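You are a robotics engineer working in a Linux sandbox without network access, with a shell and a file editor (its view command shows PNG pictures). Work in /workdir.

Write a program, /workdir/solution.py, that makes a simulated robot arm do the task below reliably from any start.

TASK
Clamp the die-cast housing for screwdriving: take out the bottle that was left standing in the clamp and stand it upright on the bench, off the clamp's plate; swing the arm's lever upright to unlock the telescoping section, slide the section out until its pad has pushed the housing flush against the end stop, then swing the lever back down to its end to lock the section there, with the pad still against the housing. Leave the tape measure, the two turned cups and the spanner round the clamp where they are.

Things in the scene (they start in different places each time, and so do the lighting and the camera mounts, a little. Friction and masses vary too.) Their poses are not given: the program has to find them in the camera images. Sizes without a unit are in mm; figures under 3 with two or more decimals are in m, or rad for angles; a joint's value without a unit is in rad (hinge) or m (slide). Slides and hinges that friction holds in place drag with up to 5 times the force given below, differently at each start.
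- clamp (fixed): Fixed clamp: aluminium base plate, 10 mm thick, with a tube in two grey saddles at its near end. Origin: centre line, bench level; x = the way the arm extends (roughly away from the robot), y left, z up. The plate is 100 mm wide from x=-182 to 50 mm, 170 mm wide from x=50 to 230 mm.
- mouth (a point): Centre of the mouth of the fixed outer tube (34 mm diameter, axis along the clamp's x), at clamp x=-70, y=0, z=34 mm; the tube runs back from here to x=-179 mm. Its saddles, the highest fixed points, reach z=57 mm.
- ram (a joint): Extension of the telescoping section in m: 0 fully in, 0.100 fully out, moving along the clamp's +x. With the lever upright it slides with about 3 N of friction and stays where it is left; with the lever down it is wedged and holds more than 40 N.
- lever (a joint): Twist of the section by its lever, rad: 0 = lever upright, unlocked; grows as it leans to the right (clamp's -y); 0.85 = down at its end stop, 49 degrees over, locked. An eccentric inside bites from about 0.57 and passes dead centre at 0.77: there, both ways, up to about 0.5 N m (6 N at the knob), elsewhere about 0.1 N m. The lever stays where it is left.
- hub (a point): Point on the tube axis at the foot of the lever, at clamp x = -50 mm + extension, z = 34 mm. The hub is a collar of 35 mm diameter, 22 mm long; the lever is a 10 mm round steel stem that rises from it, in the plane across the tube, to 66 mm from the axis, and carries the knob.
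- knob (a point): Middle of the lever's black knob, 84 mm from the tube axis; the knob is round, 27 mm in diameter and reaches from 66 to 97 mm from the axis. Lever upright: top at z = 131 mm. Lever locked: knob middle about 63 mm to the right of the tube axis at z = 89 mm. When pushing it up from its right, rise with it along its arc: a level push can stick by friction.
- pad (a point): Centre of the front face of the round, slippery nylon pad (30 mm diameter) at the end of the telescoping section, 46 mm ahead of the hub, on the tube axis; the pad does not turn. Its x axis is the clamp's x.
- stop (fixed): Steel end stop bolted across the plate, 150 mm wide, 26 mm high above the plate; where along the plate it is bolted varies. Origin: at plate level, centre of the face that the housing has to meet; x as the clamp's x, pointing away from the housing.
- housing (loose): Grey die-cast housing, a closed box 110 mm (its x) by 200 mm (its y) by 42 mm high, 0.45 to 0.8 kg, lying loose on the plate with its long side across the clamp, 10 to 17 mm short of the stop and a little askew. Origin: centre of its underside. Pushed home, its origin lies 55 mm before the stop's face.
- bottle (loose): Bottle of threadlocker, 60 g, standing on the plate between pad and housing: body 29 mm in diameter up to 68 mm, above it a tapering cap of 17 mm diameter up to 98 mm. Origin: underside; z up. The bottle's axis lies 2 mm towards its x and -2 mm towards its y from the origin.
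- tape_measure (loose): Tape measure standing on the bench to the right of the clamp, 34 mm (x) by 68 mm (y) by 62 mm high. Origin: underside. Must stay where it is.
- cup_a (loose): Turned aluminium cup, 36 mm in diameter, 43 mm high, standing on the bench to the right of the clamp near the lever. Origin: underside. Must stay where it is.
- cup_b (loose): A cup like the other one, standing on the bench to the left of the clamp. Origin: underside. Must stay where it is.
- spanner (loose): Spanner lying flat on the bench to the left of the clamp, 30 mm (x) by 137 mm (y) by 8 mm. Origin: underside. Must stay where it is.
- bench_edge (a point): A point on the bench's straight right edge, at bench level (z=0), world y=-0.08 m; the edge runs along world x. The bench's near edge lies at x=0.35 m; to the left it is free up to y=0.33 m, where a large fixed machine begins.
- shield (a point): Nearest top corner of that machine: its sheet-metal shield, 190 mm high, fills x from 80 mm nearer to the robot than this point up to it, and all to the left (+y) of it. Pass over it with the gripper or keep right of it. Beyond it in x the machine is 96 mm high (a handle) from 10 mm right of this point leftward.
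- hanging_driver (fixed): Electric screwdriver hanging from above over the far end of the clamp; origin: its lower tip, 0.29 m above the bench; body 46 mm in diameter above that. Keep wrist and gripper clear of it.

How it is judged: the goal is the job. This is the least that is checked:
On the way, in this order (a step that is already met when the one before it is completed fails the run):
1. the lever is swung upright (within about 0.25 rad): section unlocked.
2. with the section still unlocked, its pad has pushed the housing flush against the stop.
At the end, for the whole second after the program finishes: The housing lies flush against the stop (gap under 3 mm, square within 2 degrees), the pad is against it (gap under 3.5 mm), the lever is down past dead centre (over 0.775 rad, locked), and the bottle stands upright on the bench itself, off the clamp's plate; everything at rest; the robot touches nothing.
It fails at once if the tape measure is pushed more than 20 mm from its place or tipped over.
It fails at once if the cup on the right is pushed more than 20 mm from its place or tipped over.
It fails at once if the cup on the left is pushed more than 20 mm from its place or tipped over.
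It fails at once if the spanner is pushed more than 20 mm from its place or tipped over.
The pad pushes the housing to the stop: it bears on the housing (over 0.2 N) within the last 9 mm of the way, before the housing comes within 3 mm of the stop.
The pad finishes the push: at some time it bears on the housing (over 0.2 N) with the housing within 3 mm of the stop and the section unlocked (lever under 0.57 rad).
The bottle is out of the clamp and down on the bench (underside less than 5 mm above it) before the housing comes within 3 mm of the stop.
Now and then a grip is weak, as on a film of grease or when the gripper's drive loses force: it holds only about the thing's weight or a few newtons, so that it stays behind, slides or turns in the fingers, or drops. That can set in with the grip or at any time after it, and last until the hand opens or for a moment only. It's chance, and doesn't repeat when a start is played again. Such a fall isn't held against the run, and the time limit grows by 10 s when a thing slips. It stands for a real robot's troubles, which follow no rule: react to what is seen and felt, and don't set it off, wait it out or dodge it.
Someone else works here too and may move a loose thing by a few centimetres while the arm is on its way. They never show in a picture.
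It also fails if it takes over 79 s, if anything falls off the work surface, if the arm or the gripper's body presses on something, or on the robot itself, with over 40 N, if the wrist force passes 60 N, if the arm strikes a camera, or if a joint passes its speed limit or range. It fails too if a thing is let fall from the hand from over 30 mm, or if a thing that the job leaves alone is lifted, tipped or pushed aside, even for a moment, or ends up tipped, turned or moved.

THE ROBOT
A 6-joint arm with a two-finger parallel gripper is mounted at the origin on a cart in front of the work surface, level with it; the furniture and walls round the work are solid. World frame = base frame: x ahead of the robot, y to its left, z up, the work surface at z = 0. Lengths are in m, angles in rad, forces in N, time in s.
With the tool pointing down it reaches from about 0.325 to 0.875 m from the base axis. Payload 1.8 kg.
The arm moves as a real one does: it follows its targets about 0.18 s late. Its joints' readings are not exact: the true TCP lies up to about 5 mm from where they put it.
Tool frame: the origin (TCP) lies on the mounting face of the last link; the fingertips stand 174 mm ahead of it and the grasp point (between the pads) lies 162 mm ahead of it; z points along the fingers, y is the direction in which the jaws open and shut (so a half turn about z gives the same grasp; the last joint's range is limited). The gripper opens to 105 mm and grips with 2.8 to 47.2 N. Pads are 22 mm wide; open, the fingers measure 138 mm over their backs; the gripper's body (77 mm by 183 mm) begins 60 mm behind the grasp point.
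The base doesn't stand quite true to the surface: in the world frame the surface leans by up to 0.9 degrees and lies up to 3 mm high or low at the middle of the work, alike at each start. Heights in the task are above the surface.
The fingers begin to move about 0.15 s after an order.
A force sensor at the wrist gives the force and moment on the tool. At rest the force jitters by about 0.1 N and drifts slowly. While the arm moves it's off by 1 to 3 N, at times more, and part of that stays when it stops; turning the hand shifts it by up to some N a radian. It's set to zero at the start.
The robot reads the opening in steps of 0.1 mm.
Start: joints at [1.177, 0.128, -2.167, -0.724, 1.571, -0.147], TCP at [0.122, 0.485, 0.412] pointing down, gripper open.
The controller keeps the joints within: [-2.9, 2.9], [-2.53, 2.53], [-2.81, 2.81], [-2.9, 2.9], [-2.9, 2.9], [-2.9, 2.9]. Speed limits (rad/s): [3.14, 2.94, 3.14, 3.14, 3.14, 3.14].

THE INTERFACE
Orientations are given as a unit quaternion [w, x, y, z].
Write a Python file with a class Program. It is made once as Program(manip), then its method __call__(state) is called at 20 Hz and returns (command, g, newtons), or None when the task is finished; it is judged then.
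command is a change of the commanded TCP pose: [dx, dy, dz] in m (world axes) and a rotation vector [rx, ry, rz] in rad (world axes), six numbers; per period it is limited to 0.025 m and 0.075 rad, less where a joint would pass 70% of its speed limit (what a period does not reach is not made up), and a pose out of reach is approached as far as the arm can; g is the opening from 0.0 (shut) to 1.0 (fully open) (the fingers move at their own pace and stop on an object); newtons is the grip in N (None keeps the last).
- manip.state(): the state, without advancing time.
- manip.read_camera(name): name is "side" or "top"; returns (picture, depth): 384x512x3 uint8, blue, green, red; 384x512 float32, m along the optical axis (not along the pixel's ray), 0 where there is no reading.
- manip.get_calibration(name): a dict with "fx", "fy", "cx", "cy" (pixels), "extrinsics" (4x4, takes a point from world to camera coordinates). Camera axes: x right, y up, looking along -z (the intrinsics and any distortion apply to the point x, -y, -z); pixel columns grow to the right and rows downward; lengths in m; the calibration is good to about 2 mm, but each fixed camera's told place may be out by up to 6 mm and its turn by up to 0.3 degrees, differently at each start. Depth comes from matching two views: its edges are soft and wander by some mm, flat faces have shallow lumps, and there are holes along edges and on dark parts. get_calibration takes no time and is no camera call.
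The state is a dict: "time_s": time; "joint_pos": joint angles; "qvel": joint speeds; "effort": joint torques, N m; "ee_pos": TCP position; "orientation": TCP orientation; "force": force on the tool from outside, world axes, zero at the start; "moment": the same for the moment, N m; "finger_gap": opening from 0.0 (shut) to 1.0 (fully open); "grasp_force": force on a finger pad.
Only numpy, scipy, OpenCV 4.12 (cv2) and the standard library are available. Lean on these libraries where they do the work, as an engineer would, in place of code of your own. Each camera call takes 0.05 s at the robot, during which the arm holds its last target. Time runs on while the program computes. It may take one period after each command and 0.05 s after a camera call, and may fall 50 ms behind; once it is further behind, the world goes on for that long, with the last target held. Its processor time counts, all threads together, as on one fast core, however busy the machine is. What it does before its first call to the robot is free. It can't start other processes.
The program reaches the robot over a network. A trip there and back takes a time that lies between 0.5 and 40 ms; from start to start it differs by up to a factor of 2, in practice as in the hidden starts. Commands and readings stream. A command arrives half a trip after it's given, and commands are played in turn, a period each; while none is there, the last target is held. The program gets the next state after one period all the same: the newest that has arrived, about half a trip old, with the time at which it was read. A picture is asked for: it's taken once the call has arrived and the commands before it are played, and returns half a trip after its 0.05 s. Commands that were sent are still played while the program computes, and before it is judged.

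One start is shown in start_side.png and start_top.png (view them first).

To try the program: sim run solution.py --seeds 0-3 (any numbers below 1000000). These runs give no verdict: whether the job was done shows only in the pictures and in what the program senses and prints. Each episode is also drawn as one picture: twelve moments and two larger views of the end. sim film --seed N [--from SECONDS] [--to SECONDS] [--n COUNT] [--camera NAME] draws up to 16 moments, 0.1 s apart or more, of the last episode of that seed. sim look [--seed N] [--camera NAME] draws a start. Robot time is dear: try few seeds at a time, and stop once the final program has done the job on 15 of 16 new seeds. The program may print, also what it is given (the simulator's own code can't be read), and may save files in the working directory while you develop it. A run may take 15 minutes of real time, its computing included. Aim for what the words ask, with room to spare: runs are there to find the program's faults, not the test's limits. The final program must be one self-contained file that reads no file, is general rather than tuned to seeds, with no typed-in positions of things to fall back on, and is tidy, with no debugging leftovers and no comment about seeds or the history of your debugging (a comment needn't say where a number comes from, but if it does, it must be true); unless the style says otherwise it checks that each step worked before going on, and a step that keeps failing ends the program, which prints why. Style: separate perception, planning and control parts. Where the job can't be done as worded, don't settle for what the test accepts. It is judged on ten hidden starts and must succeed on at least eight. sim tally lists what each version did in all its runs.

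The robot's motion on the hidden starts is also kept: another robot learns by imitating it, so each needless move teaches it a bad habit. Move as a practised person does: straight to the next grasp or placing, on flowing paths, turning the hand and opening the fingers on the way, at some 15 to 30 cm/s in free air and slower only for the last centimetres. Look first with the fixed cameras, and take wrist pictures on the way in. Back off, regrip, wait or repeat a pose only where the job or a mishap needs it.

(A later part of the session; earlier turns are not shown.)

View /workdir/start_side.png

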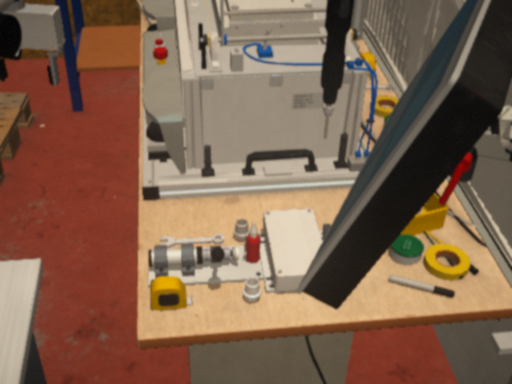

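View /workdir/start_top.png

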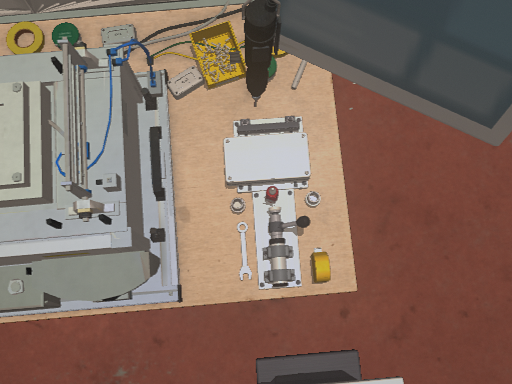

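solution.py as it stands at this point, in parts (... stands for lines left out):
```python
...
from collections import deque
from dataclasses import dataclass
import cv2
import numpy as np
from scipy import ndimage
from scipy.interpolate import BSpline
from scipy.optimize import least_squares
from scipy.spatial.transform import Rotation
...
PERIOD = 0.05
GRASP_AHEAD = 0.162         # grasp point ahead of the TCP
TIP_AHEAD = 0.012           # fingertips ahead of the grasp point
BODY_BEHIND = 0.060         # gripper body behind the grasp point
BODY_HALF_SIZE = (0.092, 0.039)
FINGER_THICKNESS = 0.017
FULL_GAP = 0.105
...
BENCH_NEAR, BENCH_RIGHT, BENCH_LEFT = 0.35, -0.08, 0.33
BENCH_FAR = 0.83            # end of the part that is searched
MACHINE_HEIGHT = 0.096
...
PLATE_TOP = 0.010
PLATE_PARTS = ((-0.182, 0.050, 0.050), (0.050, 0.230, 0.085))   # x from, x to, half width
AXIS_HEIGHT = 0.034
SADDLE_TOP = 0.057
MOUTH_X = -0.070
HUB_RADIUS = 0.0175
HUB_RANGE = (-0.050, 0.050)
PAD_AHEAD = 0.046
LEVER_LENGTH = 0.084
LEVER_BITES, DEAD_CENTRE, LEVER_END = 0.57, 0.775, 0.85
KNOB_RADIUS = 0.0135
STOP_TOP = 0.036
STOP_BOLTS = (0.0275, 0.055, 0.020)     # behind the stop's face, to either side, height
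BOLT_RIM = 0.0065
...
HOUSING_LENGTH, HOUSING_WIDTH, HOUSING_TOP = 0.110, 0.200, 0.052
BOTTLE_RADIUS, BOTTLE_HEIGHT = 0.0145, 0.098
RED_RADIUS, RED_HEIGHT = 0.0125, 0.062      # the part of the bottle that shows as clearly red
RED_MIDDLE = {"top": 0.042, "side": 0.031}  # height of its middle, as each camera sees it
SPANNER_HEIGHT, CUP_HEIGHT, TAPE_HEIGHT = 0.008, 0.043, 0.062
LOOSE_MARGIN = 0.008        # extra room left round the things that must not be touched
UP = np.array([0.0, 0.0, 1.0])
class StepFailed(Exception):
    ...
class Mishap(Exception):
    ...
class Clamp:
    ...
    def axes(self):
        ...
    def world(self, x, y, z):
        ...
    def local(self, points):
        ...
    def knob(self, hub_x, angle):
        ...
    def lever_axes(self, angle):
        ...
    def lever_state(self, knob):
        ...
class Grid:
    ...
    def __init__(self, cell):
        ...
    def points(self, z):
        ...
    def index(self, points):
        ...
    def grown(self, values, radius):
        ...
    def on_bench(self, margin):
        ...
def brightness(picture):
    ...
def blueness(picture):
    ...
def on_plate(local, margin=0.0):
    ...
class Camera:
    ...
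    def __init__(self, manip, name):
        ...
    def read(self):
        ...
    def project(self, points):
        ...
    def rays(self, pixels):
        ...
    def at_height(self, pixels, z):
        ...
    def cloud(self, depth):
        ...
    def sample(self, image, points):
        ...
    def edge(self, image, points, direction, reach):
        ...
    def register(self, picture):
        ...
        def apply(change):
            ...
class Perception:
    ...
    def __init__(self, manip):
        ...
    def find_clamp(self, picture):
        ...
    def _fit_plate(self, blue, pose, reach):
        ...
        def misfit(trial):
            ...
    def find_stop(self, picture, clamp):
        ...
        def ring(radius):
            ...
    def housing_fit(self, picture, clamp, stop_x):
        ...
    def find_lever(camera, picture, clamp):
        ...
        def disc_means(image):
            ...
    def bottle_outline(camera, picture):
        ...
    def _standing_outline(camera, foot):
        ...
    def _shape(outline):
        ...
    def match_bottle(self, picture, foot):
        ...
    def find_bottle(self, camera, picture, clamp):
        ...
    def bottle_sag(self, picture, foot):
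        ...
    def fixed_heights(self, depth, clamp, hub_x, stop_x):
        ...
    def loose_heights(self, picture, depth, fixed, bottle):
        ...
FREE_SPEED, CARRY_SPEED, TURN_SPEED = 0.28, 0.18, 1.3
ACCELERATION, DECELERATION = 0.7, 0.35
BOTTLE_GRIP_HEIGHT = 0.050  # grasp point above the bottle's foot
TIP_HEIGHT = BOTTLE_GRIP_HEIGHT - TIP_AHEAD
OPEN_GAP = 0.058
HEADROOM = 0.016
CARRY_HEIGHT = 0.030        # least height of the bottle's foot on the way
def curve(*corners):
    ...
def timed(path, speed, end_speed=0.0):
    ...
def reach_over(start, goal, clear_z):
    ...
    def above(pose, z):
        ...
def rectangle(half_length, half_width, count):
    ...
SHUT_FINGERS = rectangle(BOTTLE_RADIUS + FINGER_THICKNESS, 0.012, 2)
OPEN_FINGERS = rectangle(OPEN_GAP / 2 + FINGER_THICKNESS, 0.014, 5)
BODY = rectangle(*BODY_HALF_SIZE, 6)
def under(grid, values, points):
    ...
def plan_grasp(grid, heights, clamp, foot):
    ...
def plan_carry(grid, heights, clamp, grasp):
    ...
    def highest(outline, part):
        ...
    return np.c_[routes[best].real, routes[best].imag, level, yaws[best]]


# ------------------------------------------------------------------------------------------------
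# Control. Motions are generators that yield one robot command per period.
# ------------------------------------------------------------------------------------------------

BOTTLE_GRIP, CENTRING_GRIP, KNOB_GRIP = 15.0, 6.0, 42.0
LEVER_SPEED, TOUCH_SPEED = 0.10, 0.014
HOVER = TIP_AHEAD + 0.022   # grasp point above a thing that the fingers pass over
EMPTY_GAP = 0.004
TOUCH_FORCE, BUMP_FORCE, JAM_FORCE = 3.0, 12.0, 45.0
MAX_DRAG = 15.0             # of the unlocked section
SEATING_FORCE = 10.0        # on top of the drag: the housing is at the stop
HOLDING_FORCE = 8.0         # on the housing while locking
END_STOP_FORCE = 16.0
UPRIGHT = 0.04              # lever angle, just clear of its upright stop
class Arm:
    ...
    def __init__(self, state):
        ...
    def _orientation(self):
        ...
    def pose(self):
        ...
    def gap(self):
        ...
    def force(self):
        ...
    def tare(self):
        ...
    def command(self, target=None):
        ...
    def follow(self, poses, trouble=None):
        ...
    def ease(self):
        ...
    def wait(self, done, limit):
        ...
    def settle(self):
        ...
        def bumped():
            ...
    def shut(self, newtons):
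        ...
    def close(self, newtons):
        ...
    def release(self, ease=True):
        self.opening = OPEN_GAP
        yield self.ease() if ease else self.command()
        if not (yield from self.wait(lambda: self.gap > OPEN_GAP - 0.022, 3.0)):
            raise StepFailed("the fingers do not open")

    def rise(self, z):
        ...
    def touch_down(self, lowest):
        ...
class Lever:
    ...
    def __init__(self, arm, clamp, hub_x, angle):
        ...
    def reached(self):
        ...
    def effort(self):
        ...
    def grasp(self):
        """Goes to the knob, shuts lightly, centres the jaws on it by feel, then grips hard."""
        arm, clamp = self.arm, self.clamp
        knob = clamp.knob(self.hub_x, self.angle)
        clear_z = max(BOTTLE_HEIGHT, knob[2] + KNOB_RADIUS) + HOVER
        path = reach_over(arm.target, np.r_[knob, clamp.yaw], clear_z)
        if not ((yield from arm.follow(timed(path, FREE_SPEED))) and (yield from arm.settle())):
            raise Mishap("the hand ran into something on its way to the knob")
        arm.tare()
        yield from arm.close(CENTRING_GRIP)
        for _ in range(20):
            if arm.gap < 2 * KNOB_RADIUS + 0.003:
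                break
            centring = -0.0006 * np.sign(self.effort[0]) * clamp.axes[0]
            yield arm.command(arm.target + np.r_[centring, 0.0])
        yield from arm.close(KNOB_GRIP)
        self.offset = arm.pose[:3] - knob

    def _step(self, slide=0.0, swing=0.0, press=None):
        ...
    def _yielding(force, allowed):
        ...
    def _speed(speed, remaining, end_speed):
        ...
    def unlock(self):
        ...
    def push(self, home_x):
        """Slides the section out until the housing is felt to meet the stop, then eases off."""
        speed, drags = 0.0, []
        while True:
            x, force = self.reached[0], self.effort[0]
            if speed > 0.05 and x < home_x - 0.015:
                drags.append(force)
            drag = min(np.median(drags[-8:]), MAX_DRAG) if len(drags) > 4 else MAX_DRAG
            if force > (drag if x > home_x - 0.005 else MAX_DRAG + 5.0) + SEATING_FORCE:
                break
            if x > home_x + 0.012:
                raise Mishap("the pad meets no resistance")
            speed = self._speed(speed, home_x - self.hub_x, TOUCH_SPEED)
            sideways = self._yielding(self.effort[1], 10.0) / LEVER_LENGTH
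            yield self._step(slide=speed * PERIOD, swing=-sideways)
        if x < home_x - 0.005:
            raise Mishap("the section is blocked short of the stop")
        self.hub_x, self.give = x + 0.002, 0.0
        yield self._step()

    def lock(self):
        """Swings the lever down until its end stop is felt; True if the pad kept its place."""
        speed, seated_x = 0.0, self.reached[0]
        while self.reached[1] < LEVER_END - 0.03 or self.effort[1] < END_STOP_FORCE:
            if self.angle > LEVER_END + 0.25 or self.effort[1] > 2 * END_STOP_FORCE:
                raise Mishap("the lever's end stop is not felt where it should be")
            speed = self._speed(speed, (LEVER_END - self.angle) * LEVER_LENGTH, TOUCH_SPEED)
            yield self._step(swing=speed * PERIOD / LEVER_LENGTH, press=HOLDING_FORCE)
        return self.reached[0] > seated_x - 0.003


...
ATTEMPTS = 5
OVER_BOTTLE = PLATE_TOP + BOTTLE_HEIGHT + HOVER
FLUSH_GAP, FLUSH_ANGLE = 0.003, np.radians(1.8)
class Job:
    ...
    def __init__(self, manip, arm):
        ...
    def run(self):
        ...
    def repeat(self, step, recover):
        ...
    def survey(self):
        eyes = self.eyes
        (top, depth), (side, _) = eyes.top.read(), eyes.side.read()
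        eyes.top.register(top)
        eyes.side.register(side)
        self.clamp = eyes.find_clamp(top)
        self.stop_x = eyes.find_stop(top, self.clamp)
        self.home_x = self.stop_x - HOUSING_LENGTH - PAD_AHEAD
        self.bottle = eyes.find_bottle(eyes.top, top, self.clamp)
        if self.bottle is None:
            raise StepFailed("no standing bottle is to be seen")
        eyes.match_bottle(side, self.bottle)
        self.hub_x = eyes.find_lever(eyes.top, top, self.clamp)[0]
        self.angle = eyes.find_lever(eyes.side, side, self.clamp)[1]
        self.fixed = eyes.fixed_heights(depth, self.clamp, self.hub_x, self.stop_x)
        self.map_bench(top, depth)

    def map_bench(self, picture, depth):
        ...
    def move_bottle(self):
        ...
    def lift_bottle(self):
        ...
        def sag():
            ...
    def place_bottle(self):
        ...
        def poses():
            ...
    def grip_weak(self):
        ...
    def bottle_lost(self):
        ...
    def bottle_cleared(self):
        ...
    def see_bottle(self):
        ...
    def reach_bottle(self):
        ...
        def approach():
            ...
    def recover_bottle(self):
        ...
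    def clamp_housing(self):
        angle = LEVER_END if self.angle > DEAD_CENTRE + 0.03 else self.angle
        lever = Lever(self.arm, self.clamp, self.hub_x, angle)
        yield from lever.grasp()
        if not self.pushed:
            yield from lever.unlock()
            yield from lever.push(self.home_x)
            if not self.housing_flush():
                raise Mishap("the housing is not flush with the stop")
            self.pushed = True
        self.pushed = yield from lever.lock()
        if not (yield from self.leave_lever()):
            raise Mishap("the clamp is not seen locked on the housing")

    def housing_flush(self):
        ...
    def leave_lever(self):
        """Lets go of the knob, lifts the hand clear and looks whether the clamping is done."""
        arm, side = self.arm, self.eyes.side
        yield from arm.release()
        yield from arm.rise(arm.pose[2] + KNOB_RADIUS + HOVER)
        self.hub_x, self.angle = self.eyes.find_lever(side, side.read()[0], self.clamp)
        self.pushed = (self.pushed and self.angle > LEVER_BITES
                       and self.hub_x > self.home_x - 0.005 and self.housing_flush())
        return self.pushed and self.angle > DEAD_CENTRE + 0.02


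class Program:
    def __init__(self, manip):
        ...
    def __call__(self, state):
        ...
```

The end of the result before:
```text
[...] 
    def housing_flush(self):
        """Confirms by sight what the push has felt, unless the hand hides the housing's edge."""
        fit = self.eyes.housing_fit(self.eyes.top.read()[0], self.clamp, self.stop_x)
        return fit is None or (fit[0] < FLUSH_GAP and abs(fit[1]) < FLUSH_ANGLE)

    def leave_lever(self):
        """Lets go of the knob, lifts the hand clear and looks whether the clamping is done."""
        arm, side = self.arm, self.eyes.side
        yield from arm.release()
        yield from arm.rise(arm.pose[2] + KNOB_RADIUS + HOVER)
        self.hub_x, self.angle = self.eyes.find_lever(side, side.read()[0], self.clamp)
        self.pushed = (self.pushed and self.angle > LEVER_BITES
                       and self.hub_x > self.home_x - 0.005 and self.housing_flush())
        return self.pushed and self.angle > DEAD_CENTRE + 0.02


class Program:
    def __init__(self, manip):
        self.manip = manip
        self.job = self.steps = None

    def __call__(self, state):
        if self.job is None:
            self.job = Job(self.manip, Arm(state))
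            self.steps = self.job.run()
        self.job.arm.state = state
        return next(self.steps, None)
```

```bash
cd /workdir; python3 - <<'E'
def sub(s,a,b):
    assert s.count(a)==1,(s.count(a),a);return s.replace(a,b)
def span(s,a,b,new):
    i=s.index(a);j=s.index(b,i);return s[:i]+new+s[j:]
s=open('src/c.py').read()
s=sub(s,"        self.opening = OPEN_GAP\n","        self.opening, self.grip = OPEN_GAP, CENTRING_GRIP\n").replace("CENTRING_GRIP","LIGHT_GRIP")
s=span(s,"        while self.reached[1] < LEVER_END - 0.03","            speed = self._speed(speed, (LEVER_END",'''        while True:
            (x, angle), force = self.reached, self.effort[1]
            if force > END_STOP_FORCE * (1.0 if angle > LEVER_END - 0.03 else 1.7):
                break
            if self.angle > LEVER_END + 0.25:
                raise Mishap("the lever's end stop is not felt")
''')
s=sub(s,"        return self.reached[0] > seated_x - 0.003",'''        if angle < DEAD_CENTRE:
            raise Mishap("the lever is blocked before dead centre")
        return x > seated_x - 0.003''')
s=sub(s,"        self.angle = eyes.find_lever(eyes.side, side, self.clamp)[1]\n","        angle = eyes.find_lever(eyes.side, side, self.clamp)[1]\n        self.angle = LEVER_END if angle > DEAD_CENTRE else angle\n")
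s=sub(s,"        angle = LEVER_END if self.angle > DEAD_CENTRE + 0.03 else self.angle\n        lever = Lever(self.arm, self.clamp, self.hub_x, angle)","        lever = Lever(self.arm, self.clamp, self.hub_x, self.angle)")
s=sub(s,"        if not (yield from self.leave_lever()):","        yield from self.leave_lever()\n        if not (self.pushed and self.angle > DEAD_CENTRE):")
s=sub(s,"        return self.pushed and self.angle > DEAD_CENTRE + 0.02\n","")
s=sub(s,"looks whether the clamping is done","looks how far the clamping has got")
open('src/c.py','w').write(s)
E
cat src/a.py src/b.py src/c.py > solution.py
cat > fd.py <<'E'
import sys,glob,os,cv2,numpy as np
I=[]
for s in sys.argv[1:]:
    f=cv2.imread(max(glob.glob(f'pics/film_*_{s}.png'),key=os.path.getmtime))
    top=cv2.resize(f[675+110:675+370,190:440],(450,468),interpolation=2)
    a=f[110:195,70:170,0];b=f[450+110:450+195,970:1070,0]
    z=np.vstack([top,cv2.resize(np.dstack([b,b,a]),(450,382),interpolation=2)]);cv2.putText(z,s,(5,25),0,.9,(0,255,255),2);I.append(z)
cv2.imwrite('d.png',np.vstack([np.hstack(I[i:i+4]) for i in range(0,len(I),4)]))
E
sim run solution.py --seeds 100-107 | grep -v 'drawn\|printed' | sed 's/(forces.*limit)//'; python3 fd.py $(seq 100 107)
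```

View /workdir/d.png

```text
seed 100: ran (17.34 s, 0.05 s of it while the program computed)
  peaks : {'wrist_N': 37.99, 'joint_speed': 0.35}
    Done: the housing is clamped and the bottle stands on the bench.
seed 101: ran (17.2 s, 0.08 s of it while the program computed)
  peaks : {'wrist_N': 31.71, 'joint_speed': 0.48}
    Done: the housing is clamped and the bottle stands on the bench.
seed 102: ran (18.23 s, 0.17 s of it while the program computed)
  peaks : {'wrist_N': 33.71, 'joint_speed': 0.35}
    At 4.3 s the grip on the bottle was weak.
    Done: the housing is clamped and the bottle stands on the bench.
seed 103: ran (17.01 s, 0.12 s of it while the program computed)
  peaks : {'wrist_N': 32.84, 'joint_speed': 0.37}
    Done: the housing is clamped and the bottle stands on the bench.
seed 104: ran (17.37 s, 0.06 s of it while the program computed)
  peaks : {'wrist_N': 35.81, 'joint_speed': 0.35}
    Done: the housing is clamped and the bottle stands on the bench.
seed 105: ran (18.25 s, 0.11 s of it while the program computed)
  peaks : {'wrist_N': 38.82, 'joint_speed': 0.48}
    At 4.3 s the grip on the bottle was weak.
    Done: the housing is clamped and the bottle stands on the bench.
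seed 106: ran (17.97 s, 0.12 s of it while the program computed)
  peaks : {'wrist_N': 36.59, 'joint_speed': 0.35}
    Done: the housing is clamped and the bottle stands on the bench.
seed 107: ran (17.29 s, 0.11 s of it while the program computed)
  peaks : {'wrist_N': 37.13, 'joint_speed': 0.34}
    Done: the housing is clamped and the bottle stands on the bench.
8 run
```

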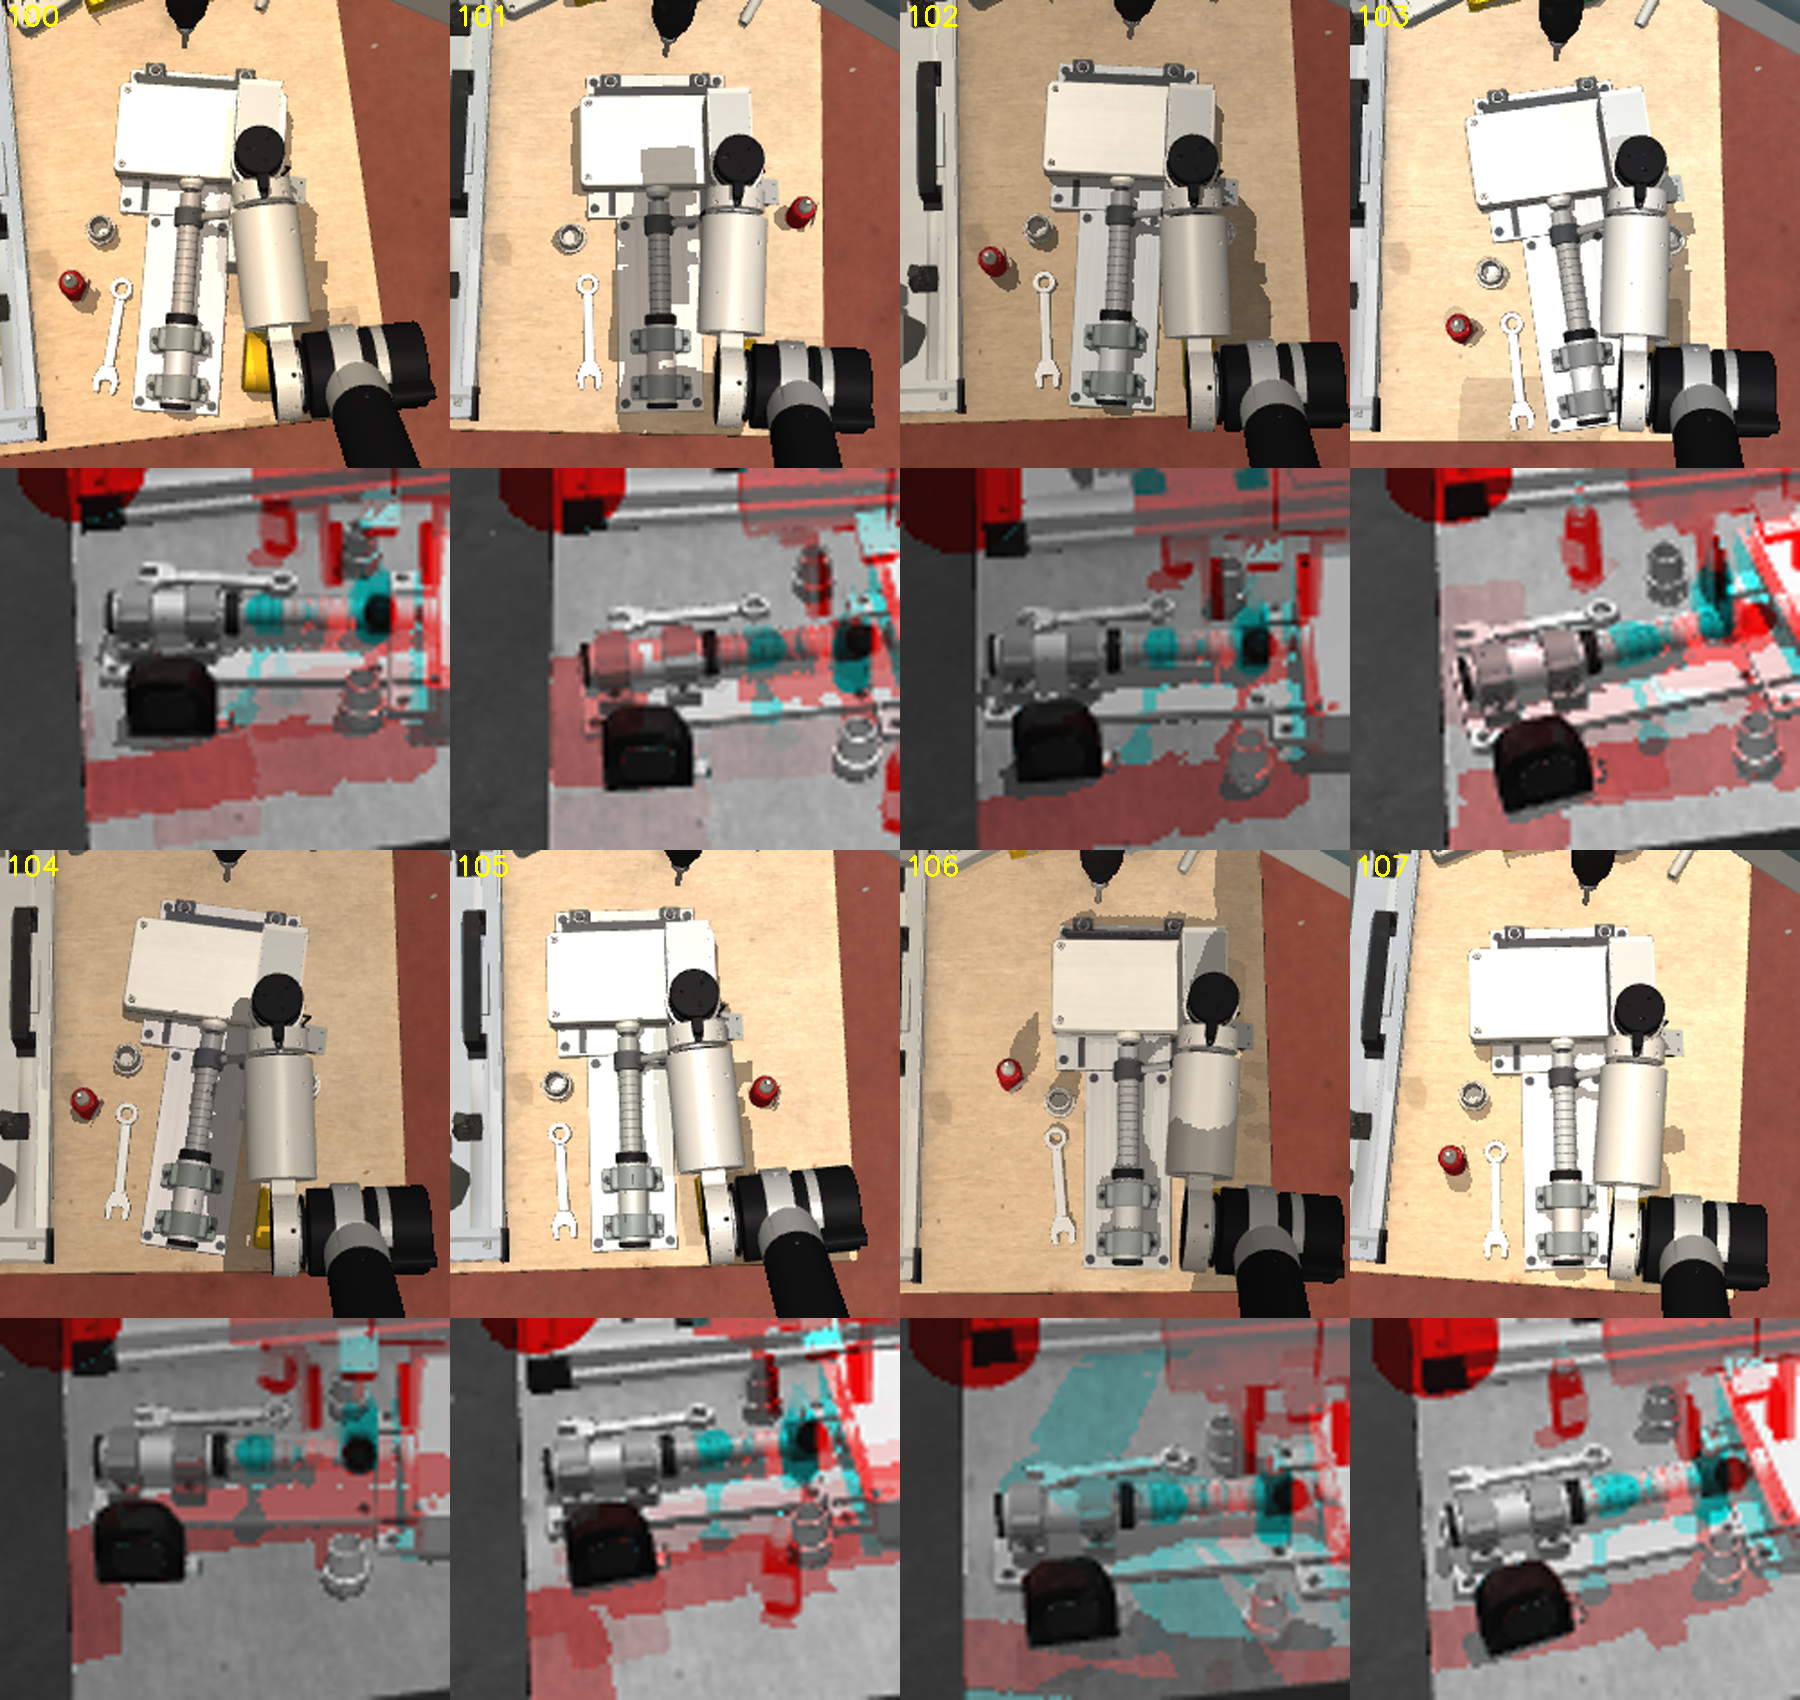

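```bash
cd /workdir; sim run solution.py --seeds 108-115 | grep -v 'drawn\|printed' | sed 's/(forces.*limit)//'; python3 fd.py $(seq 108 115); sim tally
```

View /workdir/d.png

```text
seed 108: ran (17.33 s, 0.13 s of it while the program computed)
  peaks : {'wrist_N': 36.21, 'joint_speed': 0.35}
    Done: the housing is clamped and the bottle stands on the bench.
seed 109: ran (17.19 s, 0.12 s of it while the program computed)
  peaks : {'wrist_N': 38.84, 'joint_speed': 0.36}
    Done: the housing is clamped and the bottle stands on the bench.
seed 110: ran (16.98 s, 0.16 s of it while the program computed)
  peaks : {'wrist_N': 33.6, 'joint_speed': 0.36}
    Done: the housing is clamped and the bottle stands on the bench.
seed 111: ran (17.17 s, 0.12 s of it while the program computed)
  peaks : {'wrist_N': 36.75, 'joint_speed': 0.35}
    Done: the housing is clamped and the bottle stands on the bench.
seed 112: ran (17.13 s, 0.08 s of it while the program computed)
  peaks : {'wrist_N': 32.51, 'joint_speed': 0.5}
    Done: the housing is clamped and the bottle stands on the bench.
seed 113: ran (17.7 s, 0.08 s of it while the program computed)
  peaks : {'wrist_N': 35.49, 'joint_speed': 0.35}
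    Done: the housing is clamped and the bottle stands on the bench.
seed 114: ran (17.03 s, 0.07 s of it while the program computed)
  peaks : {'wrist_N': 29.63, 'joint_speed': 0.47}
    Done: the housing is clamped and the bottle stands on the bench.
seed 115: ran (16.94 s, 0.22 s of it while the program computed)
  peaks : {'wrist_N': 32.92, 'joint_speed': 0.36}
    Done: the housing is clamped and the bottle stands on the bench.
8 run
version 1, probe.py: 14 runs, on seeds 0-11; peak wrist force 0 N, highest fall 0 mm, largest shift of a thing to be left alone 0 mm
version 2, dev.py: 1 runs, on seeds 0; peak wrist force 60 N, highest fall 0 mm, largest shift of a thing to be left alone 0 mm
version 3, dev.py: 1 runs, on seeds 0; peak wrist force 61 N, highest fall 0 mm, largest shift of a thing to be left alone 0 mm
version 4, dev.py: 4 runs, on seeds 0-3; peak wrist force 39 N, highest fall 0 mm, largest shift of a thing to be left alone 1 mm
version 5, dev.py: 8 runs, on seeds 4-11; peak wrist force 42 N, highest fall 0 mm, largest shift of a thing to be left alone 1 mm
version 6, dev.py: 8 runs, on seeds 12-19; peak wrist force 39 N, highest fall 0 mm, largest shift of a thing to be left alone 1 mm
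version 7, dev.py: 1 runs, on seeds 20; peak wrist force 39 N, highest fall 0 mm, largest shift of a thing to be left alone 0 mm
version 8, dev.py: 2 runs, on seeds 17,19; peak wrist force 43 N, highest fall 9 mm, largest shift of a thing to be left alone 1 mm
version 9, dev.py: 2 runs, on seeds 17,20; peak wrist force 42 N, highest fall 7 mm, largest shift of a thing to be left alone 0 mm
version 10, solution.py as it stands: 16 runs, on seeds 100-115; peak wrist force 39 N, highest fall 0 mm, largest shift of a thing to be left alone 1 mm
```

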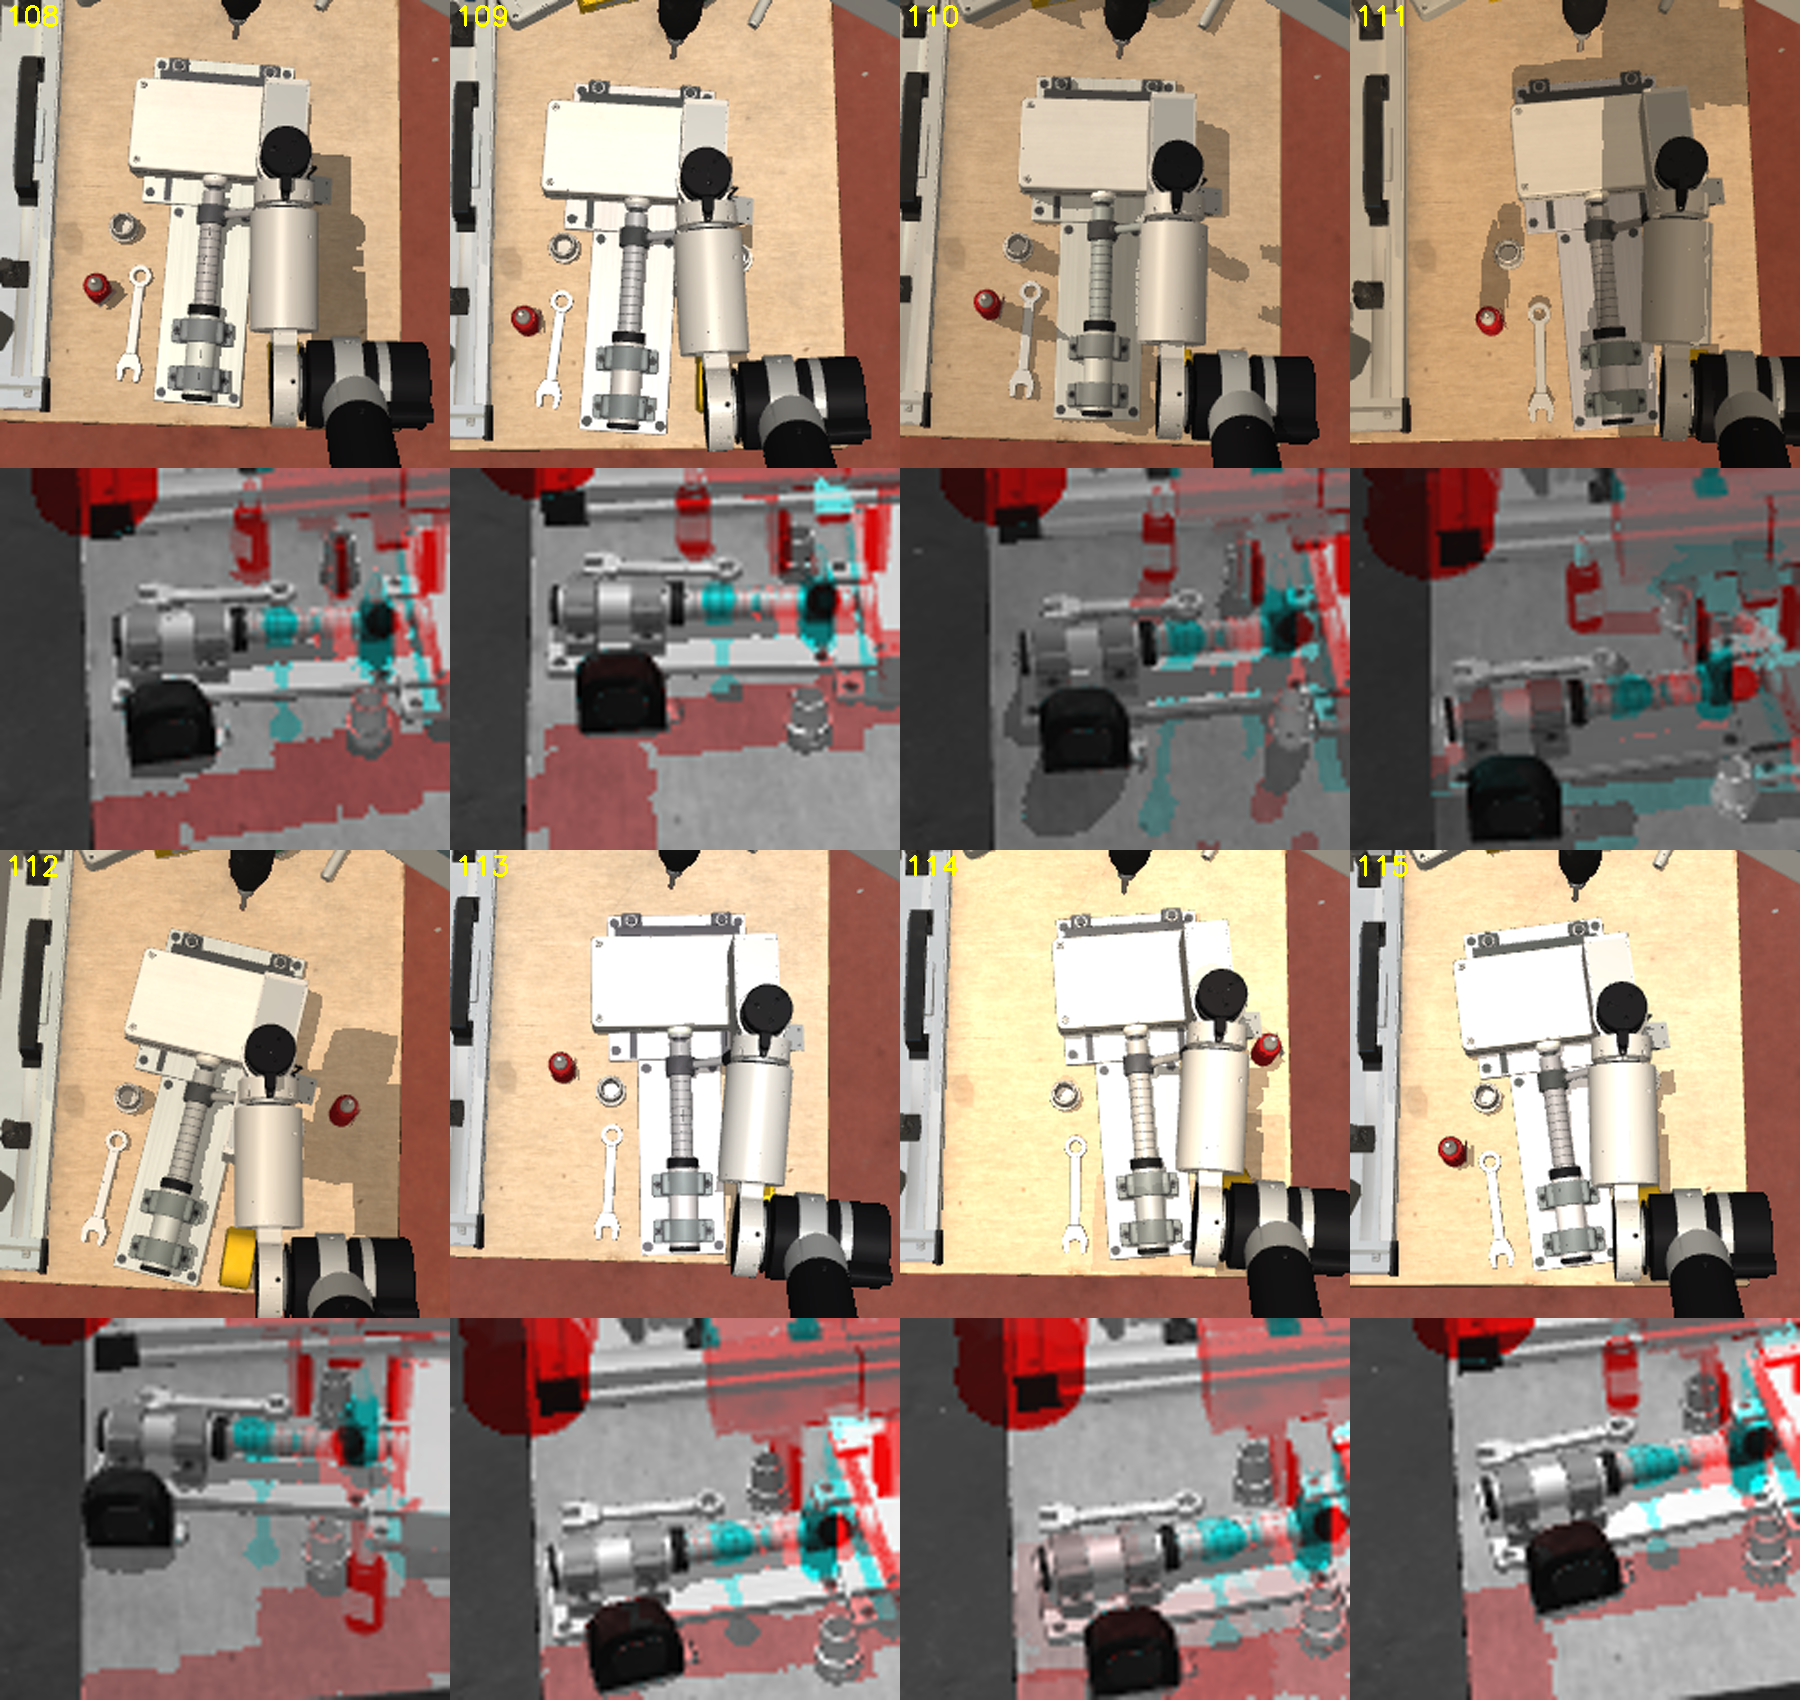

